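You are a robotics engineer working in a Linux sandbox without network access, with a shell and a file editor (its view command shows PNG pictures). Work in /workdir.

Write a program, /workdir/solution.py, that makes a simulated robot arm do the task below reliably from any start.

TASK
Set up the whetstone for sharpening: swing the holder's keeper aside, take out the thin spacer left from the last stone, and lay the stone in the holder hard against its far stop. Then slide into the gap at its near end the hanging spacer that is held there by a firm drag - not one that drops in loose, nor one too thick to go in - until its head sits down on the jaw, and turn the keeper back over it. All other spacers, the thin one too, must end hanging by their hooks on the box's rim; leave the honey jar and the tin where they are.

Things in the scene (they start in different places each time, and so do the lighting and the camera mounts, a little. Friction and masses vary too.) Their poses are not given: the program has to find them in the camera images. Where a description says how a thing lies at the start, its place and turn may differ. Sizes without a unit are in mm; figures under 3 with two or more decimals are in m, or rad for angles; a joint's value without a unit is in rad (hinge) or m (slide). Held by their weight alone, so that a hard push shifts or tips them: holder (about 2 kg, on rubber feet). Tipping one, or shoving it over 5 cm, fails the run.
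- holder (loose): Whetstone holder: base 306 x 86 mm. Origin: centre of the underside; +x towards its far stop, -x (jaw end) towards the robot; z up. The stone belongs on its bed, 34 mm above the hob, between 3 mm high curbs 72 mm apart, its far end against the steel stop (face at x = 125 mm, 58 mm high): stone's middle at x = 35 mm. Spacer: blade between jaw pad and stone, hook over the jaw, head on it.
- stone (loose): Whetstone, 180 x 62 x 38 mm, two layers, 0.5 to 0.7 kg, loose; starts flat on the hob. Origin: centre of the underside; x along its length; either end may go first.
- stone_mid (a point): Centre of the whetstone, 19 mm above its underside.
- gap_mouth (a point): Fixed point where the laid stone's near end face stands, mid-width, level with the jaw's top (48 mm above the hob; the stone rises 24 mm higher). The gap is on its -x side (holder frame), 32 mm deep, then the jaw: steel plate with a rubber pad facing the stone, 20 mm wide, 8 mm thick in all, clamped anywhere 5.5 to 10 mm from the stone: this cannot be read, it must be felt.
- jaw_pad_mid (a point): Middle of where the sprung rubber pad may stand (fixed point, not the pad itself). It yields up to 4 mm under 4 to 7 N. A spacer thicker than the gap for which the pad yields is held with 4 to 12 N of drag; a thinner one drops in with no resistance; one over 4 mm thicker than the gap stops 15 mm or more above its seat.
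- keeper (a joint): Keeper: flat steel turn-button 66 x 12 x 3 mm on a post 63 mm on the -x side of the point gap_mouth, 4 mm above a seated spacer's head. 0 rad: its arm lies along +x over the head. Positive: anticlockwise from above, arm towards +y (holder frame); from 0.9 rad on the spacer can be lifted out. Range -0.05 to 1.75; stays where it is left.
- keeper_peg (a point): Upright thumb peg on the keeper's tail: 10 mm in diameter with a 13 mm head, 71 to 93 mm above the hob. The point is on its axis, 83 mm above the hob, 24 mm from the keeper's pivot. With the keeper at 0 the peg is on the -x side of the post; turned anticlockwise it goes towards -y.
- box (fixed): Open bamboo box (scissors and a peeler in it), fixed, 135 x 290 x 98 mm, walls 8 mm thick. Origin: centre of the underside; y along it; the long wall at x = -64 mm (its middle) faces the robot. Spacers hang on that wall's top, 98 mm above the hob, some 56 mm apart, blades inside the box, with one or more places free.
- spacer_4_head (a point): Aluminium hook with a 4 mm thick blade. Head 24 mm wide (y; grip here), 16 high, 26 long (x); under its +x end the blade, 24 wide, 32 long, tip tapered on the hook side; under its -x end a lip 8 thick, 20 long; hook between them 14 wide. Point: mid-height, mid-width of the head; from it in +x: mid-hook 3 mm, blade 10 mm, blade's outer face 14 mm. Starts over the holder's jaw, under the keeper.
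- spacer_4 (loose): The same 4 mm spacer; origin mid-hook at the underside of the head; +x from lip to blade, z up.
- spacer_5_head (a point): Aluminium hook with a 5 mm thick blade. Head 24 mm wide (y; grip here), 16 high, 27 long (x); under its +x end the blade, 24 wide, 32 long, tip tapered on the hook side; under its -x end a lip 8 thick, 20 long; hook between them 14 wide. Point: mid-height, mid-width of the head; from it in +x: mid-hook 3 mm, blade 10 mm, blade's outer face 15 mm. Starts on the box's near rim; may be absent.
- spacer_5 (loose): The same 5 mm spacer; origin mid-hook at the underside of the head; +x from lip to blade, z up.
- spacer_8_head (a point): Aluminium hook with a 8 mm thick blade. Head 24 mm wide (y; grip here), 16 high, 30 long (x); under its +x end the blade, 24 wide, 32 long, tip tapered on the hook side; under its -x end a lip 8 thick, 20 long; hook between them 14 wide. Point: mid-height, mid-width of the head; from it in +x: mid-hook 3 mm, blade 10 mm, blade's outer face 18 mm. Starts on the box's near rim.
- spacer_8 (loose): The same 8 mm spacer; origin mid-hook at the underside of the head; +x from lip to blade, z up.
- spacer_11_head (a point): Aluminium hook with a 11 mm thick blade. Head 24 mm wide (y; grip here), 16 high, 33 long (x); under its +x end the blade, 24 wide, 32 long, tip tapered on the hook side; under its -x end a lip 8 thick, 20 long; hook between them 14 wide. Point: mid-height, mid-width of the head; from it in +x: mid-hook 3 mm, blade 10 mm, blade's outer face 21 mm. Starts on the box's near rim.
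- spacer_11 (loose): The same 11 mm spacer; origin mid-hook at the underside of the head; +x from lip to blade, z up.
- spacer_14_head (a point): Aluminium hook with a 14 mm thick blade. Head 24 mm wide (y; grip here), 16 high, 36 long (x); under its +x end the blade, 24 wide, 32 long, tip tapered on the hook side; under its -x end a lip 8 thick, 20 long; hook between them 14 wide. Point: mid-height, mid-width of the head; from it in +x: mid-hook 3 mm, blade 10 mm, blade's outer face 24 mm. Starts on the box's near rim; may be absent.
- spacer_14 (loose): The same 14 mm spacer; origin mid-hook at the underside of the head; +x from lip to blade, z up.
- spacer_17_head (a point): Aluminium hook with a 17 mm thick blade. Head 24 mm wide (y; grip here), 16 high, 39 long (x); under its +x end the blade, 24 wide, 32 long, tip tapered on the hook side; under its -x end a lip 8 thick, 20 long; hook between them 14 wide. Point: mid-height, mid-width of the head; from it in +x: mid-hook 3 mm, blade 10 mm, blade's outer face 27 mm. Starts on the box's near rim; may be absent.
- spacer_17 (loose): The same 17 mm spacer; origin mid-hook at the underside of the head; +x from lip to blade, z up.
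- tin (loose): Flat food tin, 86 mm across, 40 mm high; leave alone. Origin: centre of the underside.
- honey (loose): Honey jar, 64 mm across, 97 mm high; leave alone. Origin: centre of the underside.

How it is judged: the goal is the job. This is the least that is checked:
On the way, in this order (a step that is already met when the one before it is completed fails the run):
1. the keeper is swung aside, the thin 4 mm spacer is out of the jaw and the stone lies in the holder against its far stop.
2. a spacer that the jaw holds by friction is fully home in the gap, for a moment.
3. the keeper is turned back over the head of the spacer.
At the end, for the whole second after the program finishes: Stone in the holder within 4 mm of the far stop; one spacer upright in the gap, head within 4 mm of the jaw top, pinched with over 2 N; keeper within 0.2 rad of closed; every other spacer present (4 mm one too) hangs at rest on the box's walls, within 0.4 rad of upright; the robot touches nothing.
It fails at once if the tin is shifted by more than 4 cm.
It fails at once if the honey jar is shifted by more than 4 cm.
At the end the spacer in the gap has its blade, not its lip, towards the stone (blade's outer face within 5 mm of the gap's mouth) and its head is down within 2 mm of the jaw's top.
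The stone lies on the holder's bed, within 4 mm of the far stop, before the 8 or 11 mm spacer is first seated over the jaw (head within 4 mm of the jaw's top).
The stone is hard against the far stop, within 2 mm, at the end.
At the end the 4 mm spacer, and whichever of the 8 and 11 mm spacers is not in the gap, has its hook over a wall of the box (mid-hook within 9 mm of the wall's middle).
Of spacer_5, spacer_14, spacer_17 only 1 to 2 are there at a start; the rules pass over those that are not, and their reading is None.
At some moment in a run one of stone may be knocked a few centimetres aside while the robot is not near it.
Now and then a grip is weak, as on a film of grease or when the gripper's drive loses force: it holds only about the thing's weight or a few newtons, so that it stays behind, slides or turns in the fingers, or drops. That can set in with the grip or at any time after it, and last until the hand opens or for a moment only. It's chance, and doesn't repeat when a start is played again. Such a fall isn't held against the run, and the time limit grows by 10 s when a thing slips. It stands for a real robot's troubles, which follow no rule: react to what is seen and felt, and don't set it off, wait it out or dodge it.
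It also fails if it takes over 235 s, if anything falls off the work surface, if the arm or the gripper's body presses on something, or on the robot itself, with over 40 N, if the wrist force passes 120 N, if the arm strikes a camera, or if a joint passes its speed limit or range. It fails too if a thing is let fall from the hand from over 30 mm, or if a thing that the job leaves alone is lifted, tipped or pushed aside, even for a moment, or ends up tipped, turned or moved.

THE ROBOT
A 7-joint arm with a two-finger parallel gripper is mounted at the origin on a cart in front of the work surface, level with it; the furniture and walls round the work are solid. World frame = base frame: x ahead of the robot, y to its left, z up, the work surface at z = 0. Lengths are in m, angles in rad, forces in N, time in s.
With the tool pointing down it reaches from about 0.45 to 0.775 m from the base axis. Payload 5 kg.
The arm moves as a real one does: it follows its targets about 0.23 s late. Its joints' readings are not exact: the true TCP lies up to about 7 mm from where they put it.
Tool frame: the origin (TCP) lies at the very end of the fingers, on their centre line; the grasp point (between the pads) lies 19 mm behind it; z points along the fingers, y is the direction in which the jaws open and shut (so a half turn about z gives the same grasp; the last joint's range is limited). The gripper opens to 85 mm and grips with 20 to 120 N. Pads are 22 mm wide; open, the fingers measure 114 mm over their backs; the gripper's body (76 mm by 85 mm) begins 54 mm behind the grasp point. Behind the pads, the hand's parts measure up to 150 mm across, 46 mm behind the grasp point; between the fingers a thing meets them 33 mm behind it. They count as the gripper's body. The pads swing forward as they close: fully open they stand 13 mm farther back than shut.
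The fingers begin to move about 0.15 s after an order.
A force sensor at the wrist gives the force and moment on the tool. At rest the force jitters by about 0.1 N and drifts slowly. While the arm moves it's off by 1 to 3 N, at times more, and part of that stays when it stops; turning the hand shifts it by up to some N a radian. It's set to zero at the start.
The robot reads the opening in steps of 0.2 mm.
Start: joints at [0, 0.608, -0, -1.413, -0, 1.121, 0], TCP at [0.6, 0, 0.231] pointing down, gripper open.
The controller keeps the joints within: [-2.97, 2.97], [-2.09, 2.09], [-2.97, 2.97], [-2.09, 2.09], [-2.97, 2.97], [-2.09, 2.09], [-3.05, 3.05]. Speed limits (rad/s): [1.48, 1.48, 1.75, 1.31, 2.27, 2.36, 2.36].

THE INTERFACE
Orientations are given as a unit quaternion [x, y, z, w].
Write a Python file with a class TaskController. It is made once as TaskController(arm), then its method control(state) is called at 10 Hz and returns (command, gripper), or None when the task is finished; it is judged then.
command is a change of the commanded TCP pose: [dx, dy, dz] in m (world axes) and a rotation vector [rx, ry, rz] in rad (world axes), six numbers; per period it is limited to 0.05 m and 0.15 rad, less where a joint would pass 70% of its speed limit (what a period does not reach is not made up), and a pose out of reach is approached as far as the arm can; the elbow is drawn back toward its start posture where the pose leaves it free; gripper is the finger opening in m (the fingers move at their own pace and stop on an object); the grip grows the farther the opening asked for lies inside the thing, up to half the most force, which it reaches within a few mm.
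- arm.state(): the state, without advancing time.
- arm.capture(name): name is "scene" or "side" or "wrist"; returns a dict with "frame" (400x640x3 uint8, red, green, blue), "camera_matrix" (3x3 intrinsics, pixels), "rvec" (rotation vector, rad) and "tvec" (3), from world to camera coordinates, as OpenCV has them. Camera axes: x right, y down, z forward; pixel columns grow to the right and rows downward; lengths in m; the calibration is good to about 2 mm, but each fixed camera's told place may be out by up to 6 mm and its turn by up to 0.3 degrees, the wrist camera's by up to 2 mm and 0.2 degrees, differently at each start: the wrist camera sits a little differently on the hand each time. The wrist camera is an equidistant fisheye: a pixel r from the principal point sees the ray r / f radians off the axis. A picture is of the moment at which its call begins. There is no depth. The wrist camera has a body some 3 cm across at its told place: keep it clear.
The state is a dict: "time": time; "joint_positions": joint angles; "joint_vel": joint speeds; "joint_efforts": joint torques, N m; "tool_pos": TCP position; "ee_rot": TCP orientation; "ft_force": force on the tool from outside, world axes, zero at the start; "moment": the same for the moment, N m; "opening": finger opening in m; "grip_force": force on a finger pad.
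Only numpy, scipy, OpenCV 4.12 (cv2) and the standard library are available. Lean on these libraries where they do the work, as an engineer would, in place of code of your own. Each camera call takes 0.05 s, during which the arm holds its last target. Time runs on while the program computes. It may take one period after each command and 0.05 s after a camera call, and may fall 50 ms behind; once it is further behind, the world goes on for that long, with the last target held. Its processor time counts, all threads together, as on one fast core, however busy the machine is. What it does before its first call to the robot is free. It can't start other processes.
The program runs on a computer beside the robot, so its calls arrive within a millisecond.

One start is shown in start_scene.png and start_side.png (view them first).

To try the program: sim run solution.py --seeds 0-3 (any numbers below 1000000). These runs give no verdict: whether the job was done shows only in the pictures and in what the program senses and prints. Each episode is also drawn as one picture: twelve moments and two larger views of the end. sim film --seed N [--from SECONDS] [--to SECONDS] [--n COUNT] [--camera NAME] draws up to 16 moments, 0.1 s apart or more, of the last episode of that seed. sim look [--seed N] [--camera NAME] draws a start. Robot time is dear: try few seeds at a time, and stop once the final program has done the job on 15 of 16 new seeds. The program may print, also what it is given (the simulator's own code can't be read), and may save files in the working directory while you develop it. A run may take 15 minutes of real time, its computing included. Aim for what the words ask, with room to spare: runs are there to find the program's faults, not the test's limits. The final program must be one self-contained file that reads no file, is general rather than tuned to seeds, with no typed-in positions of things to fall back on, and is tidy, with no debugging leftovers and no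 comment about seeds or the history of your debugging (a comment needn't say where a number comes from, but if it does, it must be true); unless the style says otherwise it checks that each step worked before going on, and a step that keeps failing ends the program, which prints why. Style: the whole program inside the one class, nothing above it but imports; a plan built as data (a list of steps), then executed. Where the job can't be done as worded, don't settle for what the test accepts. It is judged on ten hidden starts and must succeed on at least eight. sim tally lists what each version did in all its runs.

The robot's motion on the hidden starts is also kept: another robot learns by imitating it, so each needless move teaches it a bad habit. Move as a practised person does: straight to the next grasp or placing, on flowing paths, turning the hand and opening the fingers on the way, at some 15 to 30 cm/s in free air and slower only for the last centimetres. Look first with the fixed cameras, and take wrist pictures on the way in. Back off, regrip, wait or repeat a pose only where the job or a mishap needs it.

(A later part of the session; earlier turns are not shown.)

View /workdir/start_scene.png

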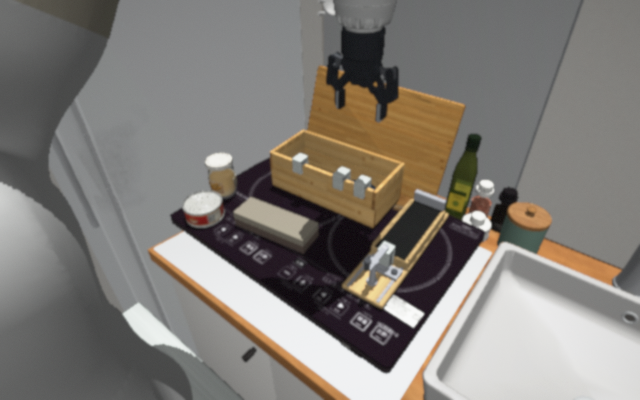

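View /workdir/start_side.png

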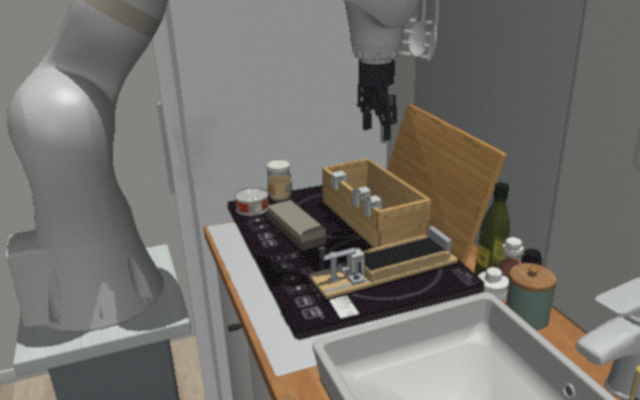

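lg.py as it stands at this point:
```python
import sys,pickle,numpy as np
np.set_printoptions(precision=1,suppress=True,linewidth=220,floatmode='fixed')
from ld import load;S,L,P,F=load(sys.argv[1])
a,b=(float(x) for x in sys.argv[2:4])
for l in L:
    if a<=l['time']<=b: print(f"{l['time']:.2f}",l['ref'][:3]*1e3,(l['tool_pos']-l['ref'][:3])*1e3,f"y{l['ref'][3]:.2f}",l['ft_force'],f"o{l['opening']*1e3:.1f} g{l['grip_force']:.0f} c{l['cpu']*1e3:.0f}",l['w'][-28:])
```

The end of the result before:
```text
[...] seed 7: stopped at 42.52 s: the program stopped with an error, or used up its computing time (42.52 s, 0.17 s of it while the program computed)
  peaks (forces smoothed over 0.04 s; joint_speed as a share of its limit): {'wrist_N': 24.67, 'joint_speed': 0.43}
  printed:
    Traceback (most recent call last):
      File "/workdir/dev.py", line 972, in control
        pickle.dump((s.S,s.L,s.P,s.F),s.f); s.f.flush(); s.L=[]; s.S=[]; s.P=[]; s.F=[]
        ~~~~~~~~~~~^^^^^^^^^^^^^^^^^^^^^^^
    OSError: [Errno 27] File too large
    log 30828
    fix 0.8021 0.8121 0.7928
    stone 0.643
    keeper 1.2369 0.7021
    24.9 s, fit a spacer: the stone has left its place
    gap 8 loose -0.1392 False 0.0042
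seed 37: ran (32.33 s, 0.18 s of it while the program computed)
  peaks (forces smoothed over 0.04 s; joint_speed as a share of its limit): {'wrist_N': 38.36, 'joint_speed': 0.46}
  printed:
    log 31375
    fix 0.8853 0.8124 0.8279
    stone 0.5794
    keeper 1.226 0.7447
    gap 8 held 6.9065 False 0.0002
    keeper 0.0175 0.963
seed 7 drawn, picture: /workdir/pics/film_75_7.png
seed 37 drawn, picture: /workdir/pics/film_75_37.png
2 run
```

```bash
cd /workdir && python3 lg.py 30828 10 27; ls -la d/r_30828.pkl; ulimit -f
```

View /workdir/pics/film_75_7.png

```text
10.07 [550.4  82.6 121.4] [ 8.8 50.8  0.6] y-0.40 [-0.0  0.2 -0.8] o73.0 g0 c2 _stone/pick_stone/reach/move
10.17 [547.5  65.4 121.2] [ 9.4 54.1  0.5] y-0.50 [-0.2  0.2  0.0] o73.0 g0 c0 _stone/pick_stone/reach/move
10.27 [544.7  48.4 120.8] [ 9.8 55.7  0.7] y-0.59 [ 0.1  0.5 -0.1] o73.0 g0 c100 _stone/pick_stone/reach/move
10.42 [541.8  31.2 120.6] [ 9.0 51.1  0.7] y-0.69 [-0.4 -0.1  0.6] o73.0 g0 c0 _stone/pick_stone/reach/move
10.52 [539.0  14.1 120.4] [ 9.5 54.0  0.7] y-0.79 [-0.1 -0.2  0.3] o73.0 g0 c0 _stone/pick_stone/reach/move
10.62 [536.1  -3.0 119.8] [ 9.9 55.6  1.1] y-0.88 [-0.5 -0.4  1.1] o73.0 g0 c90 _stone/pick_stone/reach/move
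10.77 [533.2 -20.1 119.5] [ 9.1 51.1  1.0] y-0.98 [-0.6 -0.2  0.2] o73.0 g0 c0 _stone/pick_stone/reach/move
10.87 [530.3 -37.2 119.3] [ 9.6 54.0  1.0] y-1.08 [0.0 0.3 0.3] o73.0 g0 c1 _stone/pick_stone/reach/move
10.97 [527.9 -52.3 116.3] [ 9.4 53.6  3.6] y-1.16 [ 0.6  0.5 -0.9] o73.0 g0 c140 _stone/pick_stone/reach/move
11.12 [526.6 -60.1 103.1] [ 7.1 39.9 16.2] y-1.21 [-0.2  0.7 -0.9] o73.0 g0 c0 _stone/pick_stone/reach/move
11.22 [525.3 -67.9  89.9] [ 6.2 34.4 27.9] y-1.25 [-1.1 -0.8  0.6] o73.0 g0 c1 _stone/pick_stone/reach/move
11.32 [525.4 -69.2  80.2] [ 4.2 23.5 33.1] y-1.26 [ 0.1 -1.2  0.8] o73.0 g0 c76 _stone/pick_stone/reach/move
11.47 [525.4 -69.2  71.5] [ 1.8 10.1 30.8] y-1.26 [-0.1 -0.7  0.4] o73.0 g0 c0 _stone/pick_stone/reach/move
11.57 [525.4 -69.2  62.8] [ 1.0  4.8 30.3] y-1.26 [-0.6 -1.1 -0.3] o73.0 g0 c0 _stone/pick_stone/reach/move
11.67 [525.4 -69.0  53.9] [ 0.4  1.5 29.7] y-1.26 [-0.5 -0.8 -0.0] o73.0 g0 c49 _stone/pick_stone/reach/move
11.82 [525.4 -69.0  45.2] [ 0.1  0.0 26.4] y-1.26 [-0.2 -0.8 -0.3] o73.0 g0 c0 _stone/pick_stone/reach/move
11.92 [525.4 -69.0  36.5] [ 0.1 -0.2 27.6] y-1.26 [ 0.1 -0.4  0.5] o73.0 g0 c0 _stone/pick_stone/reach/move
12.02 [525.5 -69.1  27.7] [ 0.0 -0.1 28.5] y-1.26 [-0.2 -0.2  0.1] o73.0 g0 c76 _stone/pick_stone/reach/move
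12.17 [525.5 -69.1  19.1] [-0.0 -0.1 26.1] y-1.26 [-0.1 -0.2 -0.0] o73.0 g0 c0 _stone/pick_stone/reach/move
12.27 [525.5 -69.1  10.4] [ 0.0 -0.1 27.5] y-1.26 [ 0.1 -0.3  0.2] o73.0 g0 c2 _stone/pick_stone/reach/move
12.37 [525.6 -68.8   1.8] [ 0.0 -0.4 28.3] y-1.26 [-0.2 -0.2  0.0] o73.0 g0 c65 _stone/pick_stone/reach/move
12.52 [525.6 -68.8   1.8] [ 0.0 -0.4 17.3] y-1.26 [-0.3 -0.7 -0.1] o73.0 g0 c1 stone/pick_stone/reach/pause
12.62 [525.6 -68.8   1.8] [ 0.0 -0.3 10.5] y-1.26 [ 0.2 -0.4 -0.6] o73.0 g0 c0 stone/pick_stone/reach/pause
12.72 [525.6 -68.8   1.8] [ 0.0 -0.2  5.1] y-1.26 [-0.2 -0.2 -0.3] o73.0 g0 c0 _stone/pick_stone/grip/pause
12.82 [525.6 -68.8   1.8] [-0.0 -0.1  1.8] y-1.26 [ 0.1 -0.4 -0.3] o73.0 g0 c0 _stone/pick_stone/grip/pause
12.92 [525.6 -68.8   1.8] [-0.0 -0.0  0.6] y-1.26 [-0.2 -0.2 -0.1] o67.3 g0 c0 _stone/pick_stone/grip/pause
13.02 [518.1 -68.8   2.0] [ 7.6 -0.0  0.4] y-1.26 [-5.5  0.8 24.0] o61.3 g62 c112 _stone/draw_stone_clear/move
13.12 [510.6 -68.8   2.3] [15.0 -0.0  0.1] y-1.26 [ 2.3  1.2 19.5] o61.3 g61 c0 _stone/draw_stone_clear/move
13.22 [503.1 -68.8   2.5] [21.4 -0.1 -0.1] y-1.26 [11.3 -0.2  9.3] o61.1 g63 c0 _stone/draw_stone_clear/move
13.32 [495.6 -68.8   2.8] [24.5 -0.2 -0.3] y-1.26 [10.3 -1.0  6.8] o61.1 g63 c0 _stone/draw_stone_clear/move
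13.42 [495.6 -68.8   2.8] [18.0 -0.2 -0.2] y-1.26 [ 7.2 -0.7  3.5] o61.1 g64 c0 stone/draw_stone_clear/pause
13.52 [495.6 -68.8   2.8] [11.0 -0.2 -0.2] y-1.26 [ 3.9 -0.8 -0.3] o61.1 g65 c0 stone/draw_stone_clear/pause
13.62 [495.6 -68.8   2.8] [ 5.4 -0.1 -0.2] y-1.26 [ 1.8 -0.5 -3.4] o61.1 g65 c0 stone/draw_stone_clear/pause
13.72 [495.6 -68.8   2.8] [ 2.1 -0.1 -0.1] y-1.26 [ 1.0 -0.6 -4.2] o61.1 g66 c0 aw_stone_clear/release/pause
13.82 [495.6 -68.8   2.8] [ 0.9 -0.1 -0.0] y-1.26 [ 1.6 -0.6 -3.9] o61.1 g66 c0 aw_stone_clear/release/pause
13.92 [495.6 -68.8   4.8] [ 0.3 -0.0 -2.0] y-1.26 [-0.1 -0.4 -0.1] o67.0 g0 c2 raw_stone_clear/release/move
14.02 [491.2 -53.6   4.1] [  4.5 -15.2  -1.2] y-1.26 [-0.0 -0.5 -0.2] o73.0 g0 c0 _stone/draw_stone_clear/move
14.12 [486.8 -38.3   3.4] [  8.6 -29.6  -0.1] y-1.26 [ 0.1 -1.0 -0.1] o73.0 g0 c0 _stone/draw_stone_clear/move
14.22 [482.5 -23.1   2.7] [ 11.8 -40.7   1.0] y-1.26 [-0.4 -1.3  0.3] o73.0 g0 c0 _stone/draw_stone_clear/move
14.32 [478.1  -7.9   2.0] [ 13.8 -47.2   1.8] y-1.26 [-0.1 -1.5 -0.2] o73.0 g0 c0 _stone/draw_stone_clear/move
14.42 [478.1  -7.9   2.0] [ 10.3 -34.3   1.4] y-1.26 [ 0.1 -0.6 -0.2] o73.0 g0 c0 stone/draw_stone_clear/pause
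14.52 [478.1  -7.9   2.0] [  6.5 -20.8   0.9] y-1.26 [-0.4  0.2 -0.6] o73.0 g0 c0 stone/draw_stone_clear/pause
14.62 [478.1  -7.9   2.0] [  3.4 -10.1   0.4] y-1.26 [-0.5  0.6 -0.6] o73.0 g0 c0 /draw_stone_clear/grip/pause
14.72 [478.1  -7.9   2.0] [ 1.4 -3.8  0.2] y-1.26 [-0.4  0.5  0.0] o73.0 g0 c0 /draw_stone_clear/grip/pause
14.82 [478.1  -7.9   2.0] [ 0.6 -1.4  0.1] y-1.26 [-0.1 -0.2 -0.0] o67.3 g0 c0 /draw_stone_clear/grip/pause
14.92 [478.1  -7.9  17.8] [ -0.0  -1.0 -15.5] y-1.26 [-5.0 -9.6 14.5] o61.3 g62 c3 lay_stone/reach/move
15.02 [478.1  -7.9  33.5] [ -0.1  -0.4 -30.6] y-1.26 [-0.0 -0.2 -8.0] o61.1 g66 c0 lay_stone/reach/move
15.12 [478.1  -7.9  49.2] [ -0.2  -0.1 -42.1] y-1.26 [ 0.1 -0.5 -7.9] o61.1 g66 c0 lay_stone/reach/move
15.22 [478.1  -7.9  64.9] [ -0.1   0.0 -48.9] y-1.26 [ 0.4 -0.3 -8.1] o61.1 g66 c0 lay_stone/reach/move
15.32 [478.1  -7.9  80.6] [  0.1   0.1 -51.5] y-1.26 [ 0.4 -0.7 -6.9] o61.1 g66 c0 lay_stone/reach/move
15.42 [478.1  -7.9  96.3] [  0.3   0.1 -52.4] y-1.26 [-0.0 -0.1 -7.1] o61.1 g66 c0 lay_stone/reach/move
15.52 [478.1  -7.9 112.1] [  0.4   0.1 -52.8] y-1.26 [-0.3  0.1 -7.0] o61.1 g66 c0 lay_stone/reach/move
15.62 [481.9 -16.6 127.8] [ -3.4   8.8 -53.0] y-1.20 [-0.7 -0.7 -7.6] o61.1 g66 c0 lay_stone/reach/move
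15.72 [487.5 -29.3 135.0] [ -8.7  21.0 -44.6] y-1.11 [ 0.5  0.1 -7.5] o61.1 g66 c62 lay_stone/reach/move
15.87 [493.7 -43.5 135.0] [-13.5  32.0 -24.2] y-1.01 [-0.6  1.1 -6.2] o61.1 g66 c0 lay_stone/reach/move
15.97 [500.0 -57.8 135.0] [-17.3  40.6 -13.6] y-0.91 [-1.5  0.2 -5.8] o61.1 g66 c0 lay_stone/reach/move
16.07 [506.3 -72.0 134.9] [-19.2  45.2  -6.0] y-0.82 [-1.1  0.3 -5.6] o61.1 g66 c61 lay_stone/reach/move
16.22 [512.5 -86.3 134.8] [-18.3  42.9  -1.1] y-0.72 [-0.5 -0.2 -7.0] o61.1 g66 c0 lay_stone/reach/move
16.32 [ 518.8 -100.5  134.8] [-19.5  45.5  -0.3] y-0.62 [-0.6  0.1 -7.2] o61.1 g66 c0 lay_stone/reach/move
16.42 [ 524.8 -114.6  134.7] [-19.9  46.8  -0.0] y-0.52 [-0.0 -0.1 -6.7] o61.1 g66 c65 lay_stone/reach/move
16.57 [ 531.0 -128.8  134.6] [-18.3  43.0  -0.0] y-0.42 [ 0.2  0.3 -6.4] o61.1 g66 c0 lay_stone/reach/move
16.67 [ 537.2 -143.0  134.6] [-19.3  45.4  -0.1] y-0.32 [ 0.3  0.7 -6.2] o61.1 g66 c0 lay_stone/reach/move
16.77 [ 543.5 -157.1  134.7] [-20.0  46.7  -0.2] y-0.23 [ 0.2 -0.0 -7.6] o61.1 g66 c66 lay_stone/reach/move
16.92 [ 548.0 -167.3  128.7] [-16.7  39.0   5.7] y-0.16 [-0.8  0.3 -6.6] o61.1 g66 c1 lay_stone/reach/move
17.02 [ 549.8 -171.5  113.7] [-13.4  31.5  20.4] y-0.13 [ 0.2 -0.1 -6.1] o61.1 g66 c0 lay_stone/reach/move
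17.12 [ 551.5 -175.5   98.3] [-10.1  24.1  33.6] y-0.10 [ 0.3 -0.2 -5.5] o61.1 g66 c36 lay_stone/reach/move
17.27 [ 553.2 -179.3   83.8] [-6.3 14.9 40.4] y-0.07 [ 0.4 -1.0 -5.7] o61.1 g66 c0 lay_stone/reach/move
17.37 [ 553.2 -179.3   75.0] [-3.8  9.3 39.9] y-0.07 [ 0.5 -0.7 -5.2] o61.1 g66 c0 lay_stone/reach/move
17.47 [ 553.1 -179.3   66.1] [-2.0  5.1 36.5] y-0.07 [ 0.1 -1.2 -7.3] o61.1 g66 c75 lay_stone/reach/move
17.62 [ 553.1 -179.3   57.3] [-0.6  1.5 28.8] y-0.07 [ 0.4 -0.4 -6.9] o61.1 g66 c0 lay_stone/reach/move
17.72 [ 553.1 -179.3   48.4] [-0.1  0.5 28.5] y-0.07 [ 0.2 -0.3 -7.1] o61.1 g66 c0 lay_stone/reach/move
17.82 [ 553.2 -179.1   39.5] [-0.1 -0.1 28.8] y-0.07 [ 0.3 -0.2 -7.3] o61.1 g66 c47 lay_stone/reach/move
17.97 [ 553.2 -179.1   39.5] [-0.2 -0.1 17.5] y-0.07 [ 0.7 -0.2 -6.5] o61.1 g66 c0 lay_stone/reach/pause
18.07 [ 553.2 -179.1   39.5] [-0.2 -0.1 10.5] y-0.07 [ 0.2 -0.0 -6.9] o61.1 g66 c1 lay_stone/reach/pause
18.17 [ 553.2 -179.1   39.5] [-0.2  0.0  5.0] y-0.07 [ 0.0  0.2 -7.4] o61.1 g66 c0 lay_stone/reach/pause
18.27 [ 553.9 -179.1   39.5] [-1.0  0.1  1.6] y-0.07 [ 0.1 -0.2 -7.2] o61.1 g66 c1 lay_stone/feel/nudge
18.37 [ 554.6 -179.2   39.5] [-1.6  0.2  0.4] y-0.07 [-0.2 -0.0 -6.9] o61.1 g66 c0 lay_stone/feel/nudge
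18.47 [ 555.3 -179.2   39.5] [-2.1  0.2  0.0] y-0.07 [-0.2 -0.0 -6.7] o61.1 g66 c0 lay_stone/feel/nudge
18.57 [ 556.0 -179.3   39.5] [-2.4  0.2 -0.1] y-0.07 [-0.2 -0.0 -6.8] o61.1 g66 c0 lay_stone/feel/nudge
18.67 [ 556.7 -179.3   39.5] [-2.5  0.2 -0.2] y-0.07 [-0.0 -0.1 -6.8] o61.1 g66 c0 lay_stone/feel/nudge
18.77 [ 557.4 -179.4   39.5] [-2.5  0.2 -0.2] y-0.07 [-0.1 -0.1 -6.8] o61.1 g66 c0 lay_stone/feel/nudge
18.87 [ 558.0 -179.4   39.5] [-2.6  0.2 -0.2] y-0.07 [ 0.1  0.0 -6.5] o61.1 g66 c0 lay_stone/feel/nudge
18.97 [ 556.0 -179.3   39.5] [ 0.0  0.1 -0.3] y-0.07 [-4.3  0.2 -5.8] o61.1 g66 c0 lay_stone/feel/pause
19.07 [ 556.0 -179.3   38.8] [0.0 0.1 0.4] y-0.07 [-7.6  0.9 -3.5] o61.1 g67 c0 lay_stone/feel/nudge
19.17 [ 556.0 -179.3   38.1] [0.0 0.1 1.1] y-0.07 [-4.5  0.6 -4.4] o61.1 g67 c0 lay_stone/feel/nudge
19.27 [ 556.0 -179.3   37.4] [-0.0  0.0  1.6] y-0.07 [-2.0  0.0 -5.5] o61.1 g67 c0 lay_stone/feel/nudge
19.37 [ 556.0 -179.3   36.7] [-0.1  0.1  1.9] y-0.07 [-0.3 -0.0 -6.6] o61.1 g67 c0 lay_stone/feel/nudge
19.47 [ 556.0 -179.3   36.0] [-0.1  0.1  2.1] y-0.07 [-0.2 -0.1 -6.8] o61.1 g67 c0 lay_stone/feel/nudge
19.57 [ 556.0 -179.3   35.3] [-0.2  0.1  2.1] y-0.07 [-0.1  0.0 -6.9] o61.1 g67 c0 lay_stone/feel/nudge
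19.67 [ 556.0 -179.3   36.9] [-0.2  0.1  0.0] y-0.07 [-5.3  1.1  9.3] o61.1 g68 c1 lay_stone/feel/pause
19.77 [ 556.0 -179.3   36.9] [-0.2  0.1 -0.1] y-0.07 [-8.8  2.1 19.5] o61.1 g70 c0 lay_stone/release/pause
19.87 [ 556.0 -179.3   36.9] [-0.2  0.1 -0.1] y-0.07 [-7.6  1.8 14.5] o61.1 g69 c0 lay_stone/release/pause
19.97 [ 556.0 -179.3   46.9] [ -0.1   0.0 -10.1] y-0.07 [-0.4 -0.0 -0.2] o67.0 g0 c0 lay_stone/release/move
20.07 [ 556.0 -179.3   56.9] [ -0.0  -0.0 -19.6] y-0.07 [-0.0  0.1 -0.6] o70.1 g0 c0 lay_stone/release/move
20.17 [ 556.0 -179.3   72.8] [ -0.1  -0.0 -32.7] y-0.07 [ 0.3  0.3 -0.4] o70.1 g0 c61 pacer/pick_spacer/reach/move
20.32 [ 556.0 -179.3   88.6] [ -0.0  -0.0 -40.6] y-0.07 [-0.5  0.3 -1.0] o70.1 g0 c0 pacer/pick_spacer/reach/move
20.42 [ 556.5 -172.2  106.7] [ -0.4  -7.1 -49.5] y-0.07 [-0.3  0.7 -0.9] o70.1 g0 c0 pacer/pick_spacer/reach/move
20.52 [ 557.0 -164.5  125.0] [ -0.8 -14.5 -55.4] y-0.06 [-0.3 -0.6 -0.9] o70.1 g0 c0 pacer/pick_spacer/reach/move
20.62 [ 558.0 -148.9  135.0] [ -1.5 -28.2 -50.4] y-0.05 [ 0.0 -1.4 -0.8] o70.1 g0 c59 pacer/pick_spacer/reach/move
20.77 [ 559.6 -123.9  135.1] [ -2.5 -47.2 -28.7] y-0.04 [-0.1 -1.0  0.2] o57.0 g0 c0 pacer/pick_spacer/reach/move
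20.87 [561.2 -98.9 135.1] [ -3.5 -63.8 -16.4] y-0.02 [-0.2 -1.1  0.5] o41.9 g0 c0 pacer/pick_spacer/reach/move
20.97 [562.6 -73.9 135.1] [ -3.9 -74.9  -7.3] y-0.01 [-0.2 -1.0  1.1] o38.0 g0 c76 pacer/pick_spacer/reach/move
21.12 [564.1 -48.9 135.1] [ -3.6 -74.0  -1.1] y0.01 [ 0.1 -0.6  0.4] o38.0 g0 c0 pacer/pick_spacer/reach/move
21.22 [565.7 -23.8 135.1] [ -3.8 -79.0  -0.1] y0.03 [ 0.4 -0.4  0.2] o38.0 g0 c0 pacer/pick_spacer/reach/move
21.32 [567.2   0.7 135.2] [ -3.8 -81.1  -0.0] y0.04 [ 0.0 -0.5 -0.4] o38.0 g0 c47 pacer/pick_spacer/reach/move
21.47 [568.7  25.6 135.2] [ -3.5 -74.4  -0.0] y0.06 [-0.8 -0.3  0.2] o38.0 g0 c0 pacer/pick_spacer/reach/move
21.57 [570.0  46.8 133.5] [ -3.6 -74.9   1.7] y0.07 [-0.3 -0.3 -1.0] o38.0 g0 c0 pacer/pick_spacer/reach/move
21.67 [570.9  59.4 128.8] [ -3.0 -65.4   6.3] y0.08 [ 0.8 -0.2  0.4] o38.0 g0 c82 pacer/pick_spacer/reach/move
21.82 [570.9  59.4 119.9] [ -1.3 -35.8  14.5] y0.08 [-0.1 -0.6 -0.0] o38.0 g0 c0 pacer/pick_spacer/reach/move
21.92 [570.9  59.4 111.0] [ -0.5 -20.0  21.4] y0.08 [0.1 1.0 0.3] o38.0 g0 c0 pacer/pick_spacer/reach/move
22.02 [570.9  59.1 101.9] [ 0.0 -8.6 26.2] y0.08 [-0.2  1.3  0.8] o38.0 g0 c48 pacer/pick_spacer/reach/move
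22.17 [570.9  59.1 101.9] [ 0.2 -0.9 17.5] y0.08 [-0.2  0.7  0.7] o38.0 g0 c0 acer/pick_spacer/reach/pause
22.27 [570.9  59.1 101.9] [ 0.2  0.1 10.9] y0.08 [-0.2 -0.4 -0.3] o38.0 g0 c1 acer/pick_spacer/reach/pause
22.37 [570.9  59.1 101.9] [0.1 0.2 5.3] y0.08 [-0.0 -0.3 -0.1] o38.0 g0 c0 pacer/pick_spacer/grip/pause
22.47 [570.9  59.1 101.9] [0.0 0.1 1.9] y0.08 [-0.1 -0.1 -0.6] o38.0 g0 c0 pacer/pick_spacer/grip/pause
22.57 [570.9  59.1 101.9] [-0.0  0.1  0.7] y0.08 [-0.1  0.0 -0.1] o32.0 g0 c0 pacer/pick_spacer/grip/pause
22.67 [570.9  59.1 117.4] [  0.0   0.1 -15.0] y0.08 [-3.6 -0.1 11.6] o22.9 g35 c4 spacer/try_in_gap/reach/move
22.77 [570.9  59.1 132.8] [ -0.0   0.0 -29.8] y0.08 [ 0.1  0.1 -1.7] o22.9 g35 c0 spacer/try_in_gap/reach/move
22.87 [570.2  57.9 147.8] [  0.6   1.2 -40.8] y0.08 [-0.1  0.6 -1.6] o22.9 g35 c0 spacer/try_in_gap/reach/move
22.97 [562.4  43.5 158.0] [  8.5  15.5 -42.2] y0.07 [-0.4 -0.2 -1.8] o22.9 g35 c96 spacer/try_in_gap/reach/move
23.12 [551.5  23.6 160.0] [ 19.0  34.3 -27.2] y0.05 [ 0.1  1.0 -1.2] o22.9 g35 c0 spacer/try_in_gap/reach/move
23.22 [539.8   2.3 160.0] [ 28.2  51.0 -16.5] y0.04 [ 0.7  1.9 -0.3] o22.9 g35 c0 spacer/try_in_gap/reach/move
23.32 [528.0 -19.3 159.9] [34.7 62.4 -8.0] y0.03 [ 0.5  1.4 -1.1] o22.9 g35 c94 spacer/try_in_gap/reach/move
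23.47 [516.3 -40.7 159.8] [35.0 62.4 -1.3] y0.02 [ 0.2  1.0 -0.8] o22.9 g35 c0 spacer/try_in_gap/reach/move
23.57 [504.6 -62.1 159.8] [37.7 66.9 -0.0] y0.00 [0.2 0.7 0.3] o22.9 g35 c0 spacer/try_in_gap/reach/move
23.67 [492.9 -83.1 159.6] [39.1 68.6  0.4] y-0.01 [ 0.3 -0.7  0.0] o23.6 g15 c64 spacer/try_in_gap/reach/move
23.82 [ 481.2 -104.4  159.6] [36.0 62.8  0.4] y-0.02 [ 0.2  1.0 -1.2] o23.6 g14 c0 spacer/try_in_gap/reach/move
23.92 [ 469.5 -125.8  159.5] [37.9 66.4  0.3] y-0.04 [ 0.2  0.4 -1.1] o23.6 g13 c0 spacer/try_in_gap/reach/move
24.02 [ 458.1 -146.8  159.3] [38.9 68.1  0.4] y-0.05 [ 0.2  0.2 -0.5] o23.6 g13 c100 spacer/try_in_gap/reach/move
24.17 [ 451.7 -158.5  150.5] [30.4 53.1  9.0] y-0.06 [ 0.2 -0.7 -0.1] o23.6 g13 c1 spacer/try_in_gap/reach/move
24.27 [ 447.9 -165.5  137.3] [24.8 42.9 21.7] y-0.06 [0.7 0.4 0.3] o23.6 g13 c0 spacer/try_in_gap/reach/move
24.37 [ 444.2 -171.1  124.1] [19.6 32.5 32.2] y-0.07 [-0.2 -0.9  0.6] o23.6 g13 c66 spacer/try_in_gap/reach/move
24.52 [ 444.2 -171.2  115.4] [ 9.7 15.0 32.5] y-0.07 [-0.3 -1.0 -0.0] o23.6 g13 c0 spacer/try_in_gap/reach/move
24.62 [ 444.2 -171.2  106.7] [ 5.4  7.8 32.3] y-0.07 [-0.6 -0.7 -0.5] o23.6 g13 c0 spacer/try_in_gap/reach/move
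24.72 [ 443.8 -171.0   98.4] [ 3.0  3.2 30.4] y-0.07 [-0.5 -0.9 -0.9] o23.6 g13 c217 spacer/try_in_gap/reach/move
24.87 [ 443.8 -171.0  114.2] [0.9 0.2 1.6] y-0.07 [-0.5 -0.2 -0.7] o23.6 g13 c2 e/clear_away/hang/reach/move
24.97 [ 447.8 -164.1  132.0] [ -3.6  -7.1 -22.4] y-0.07 [-0.2  0.1 -1.7] o23.6 g13 c0 e/clear_away/hang/reach/move
25.07 [ 451.8 -157.0  149.9] [ -7.8 -13.7 -41.2] y-0.06 [-0.5 -0.8 -2.4] o23.6 g13 c0 e/clear_away/hang/reach/move
25.17 [ 459.4 -143.8  160.0] [-14.3 -25.0 -45.0] y-0.05 [-0.8 -0.5 -2.9] o23.6 g13 c187 e/clear_away/hang/reach/move
25.32 [ 471.7 -122.3  160.0] [-23.0 -40.9 -27.4] y-0.04 [-0.1 -0.7 -1.2] o23.6 g13 c0 e/clear_away/hang/reach/move
25.42 [ 484.0 -100.9  159.9] [-30.8 -54.9 -15.9] y-0.03 [-0.2 -1.7 -0.1] o23.6 g13 c0 e/clear_away/hang/reach/move
25.52 [496.1 -79.6 159.6] [-35.9 -64.4  -6.9] y-0.01 [-0.1 -0.9  0.4] o23.6 g13 c76 e/clear_away/hang/reach/move
25.67 [508.4 -58.2 159.5] [-35.3 -63.8  -0.7] y0.00 [-0.5 -1.2  0.5] o23.6 g13 c0 e/clear_away/hang/reach/move
25.77 [520.6 -36.8 159.4] [-37.7 -68.3   0.3] y0.02 [-0.9 -0.4 -0.5] o23.6 g13 c0 e/clear_away/hang/reach/move
25.87 [532.8 -15.6 159.1] [-38.8 -70.5   0.7] y0.03 [-0.5  0.1 -1.0] o23.6 g13 c70 e/clear_away/hang/reach/move
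26.02 [545.0   5.8 159.0] [-35.7 -64.8   0.6] y0.04 [ 0.4 -0.3 -1.9] o23.6 g13 c2 e/clear_away/hang/reach/move
26.12 [557.2  27.2 158.8] [-37.7 -68.4   0.6] y0.06 [-0.2 -1.0 -1.0] o23.6 g13 c0 e/clear_away/hang/reach/move
26.22 [566.2  42.4 155.1] [-35.6 -64.5   4.2] y0.07 [-0.5 -0.6 -1.3] o23.6 g13 c46 e/clear_away/hang/reach/move
26.37 [572.5  53.4 147.5] [-26.7 -48.6  11.3] y0.07 [-0.0  0.2 -0.1] o23.6 g13 c0 e/clear_away/hang/reach/move
26.47 [572.5  53.4 138.7] [-17.6 -32.6  18.9] y0.07 [ 0.2  0.3 -0.8] o23.6 g13 c0 e/clear_away/hang/reach/move
26.57 [572.6  53.2 130.1] [ -9.7 -18.3  24.2] y0.07 [ 1.0  0.9 -1.0] o23.6 g13 c78 e/clear_away/hang/reach/move
26.72 [572.6  53.2 121.2] [-2.6 -5.1 25.4] y0.07 [ 0.0  0.5 -0.3] o23.6 g13 c0 e/clear_away/hang/reach/move
26.82 [572.6  53.2 112.4] [-0.6 -1.3 27.6] y0.07 [-0.2  1.0 -0.2] o23.6 g13 c0 e/clear_away/hang/reach/move
26.92 [572.9  53.1 103.8] [-0.3 -0.1 28.5] y0.07 [ 0.2 -0.1 -0.7] o23.6 g13 c49 e/clear_away/hang/reach/move
-rw-r--r-- 1 agent agent 67108864 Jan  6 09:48 d/r_30828.pkl
unlimited
```

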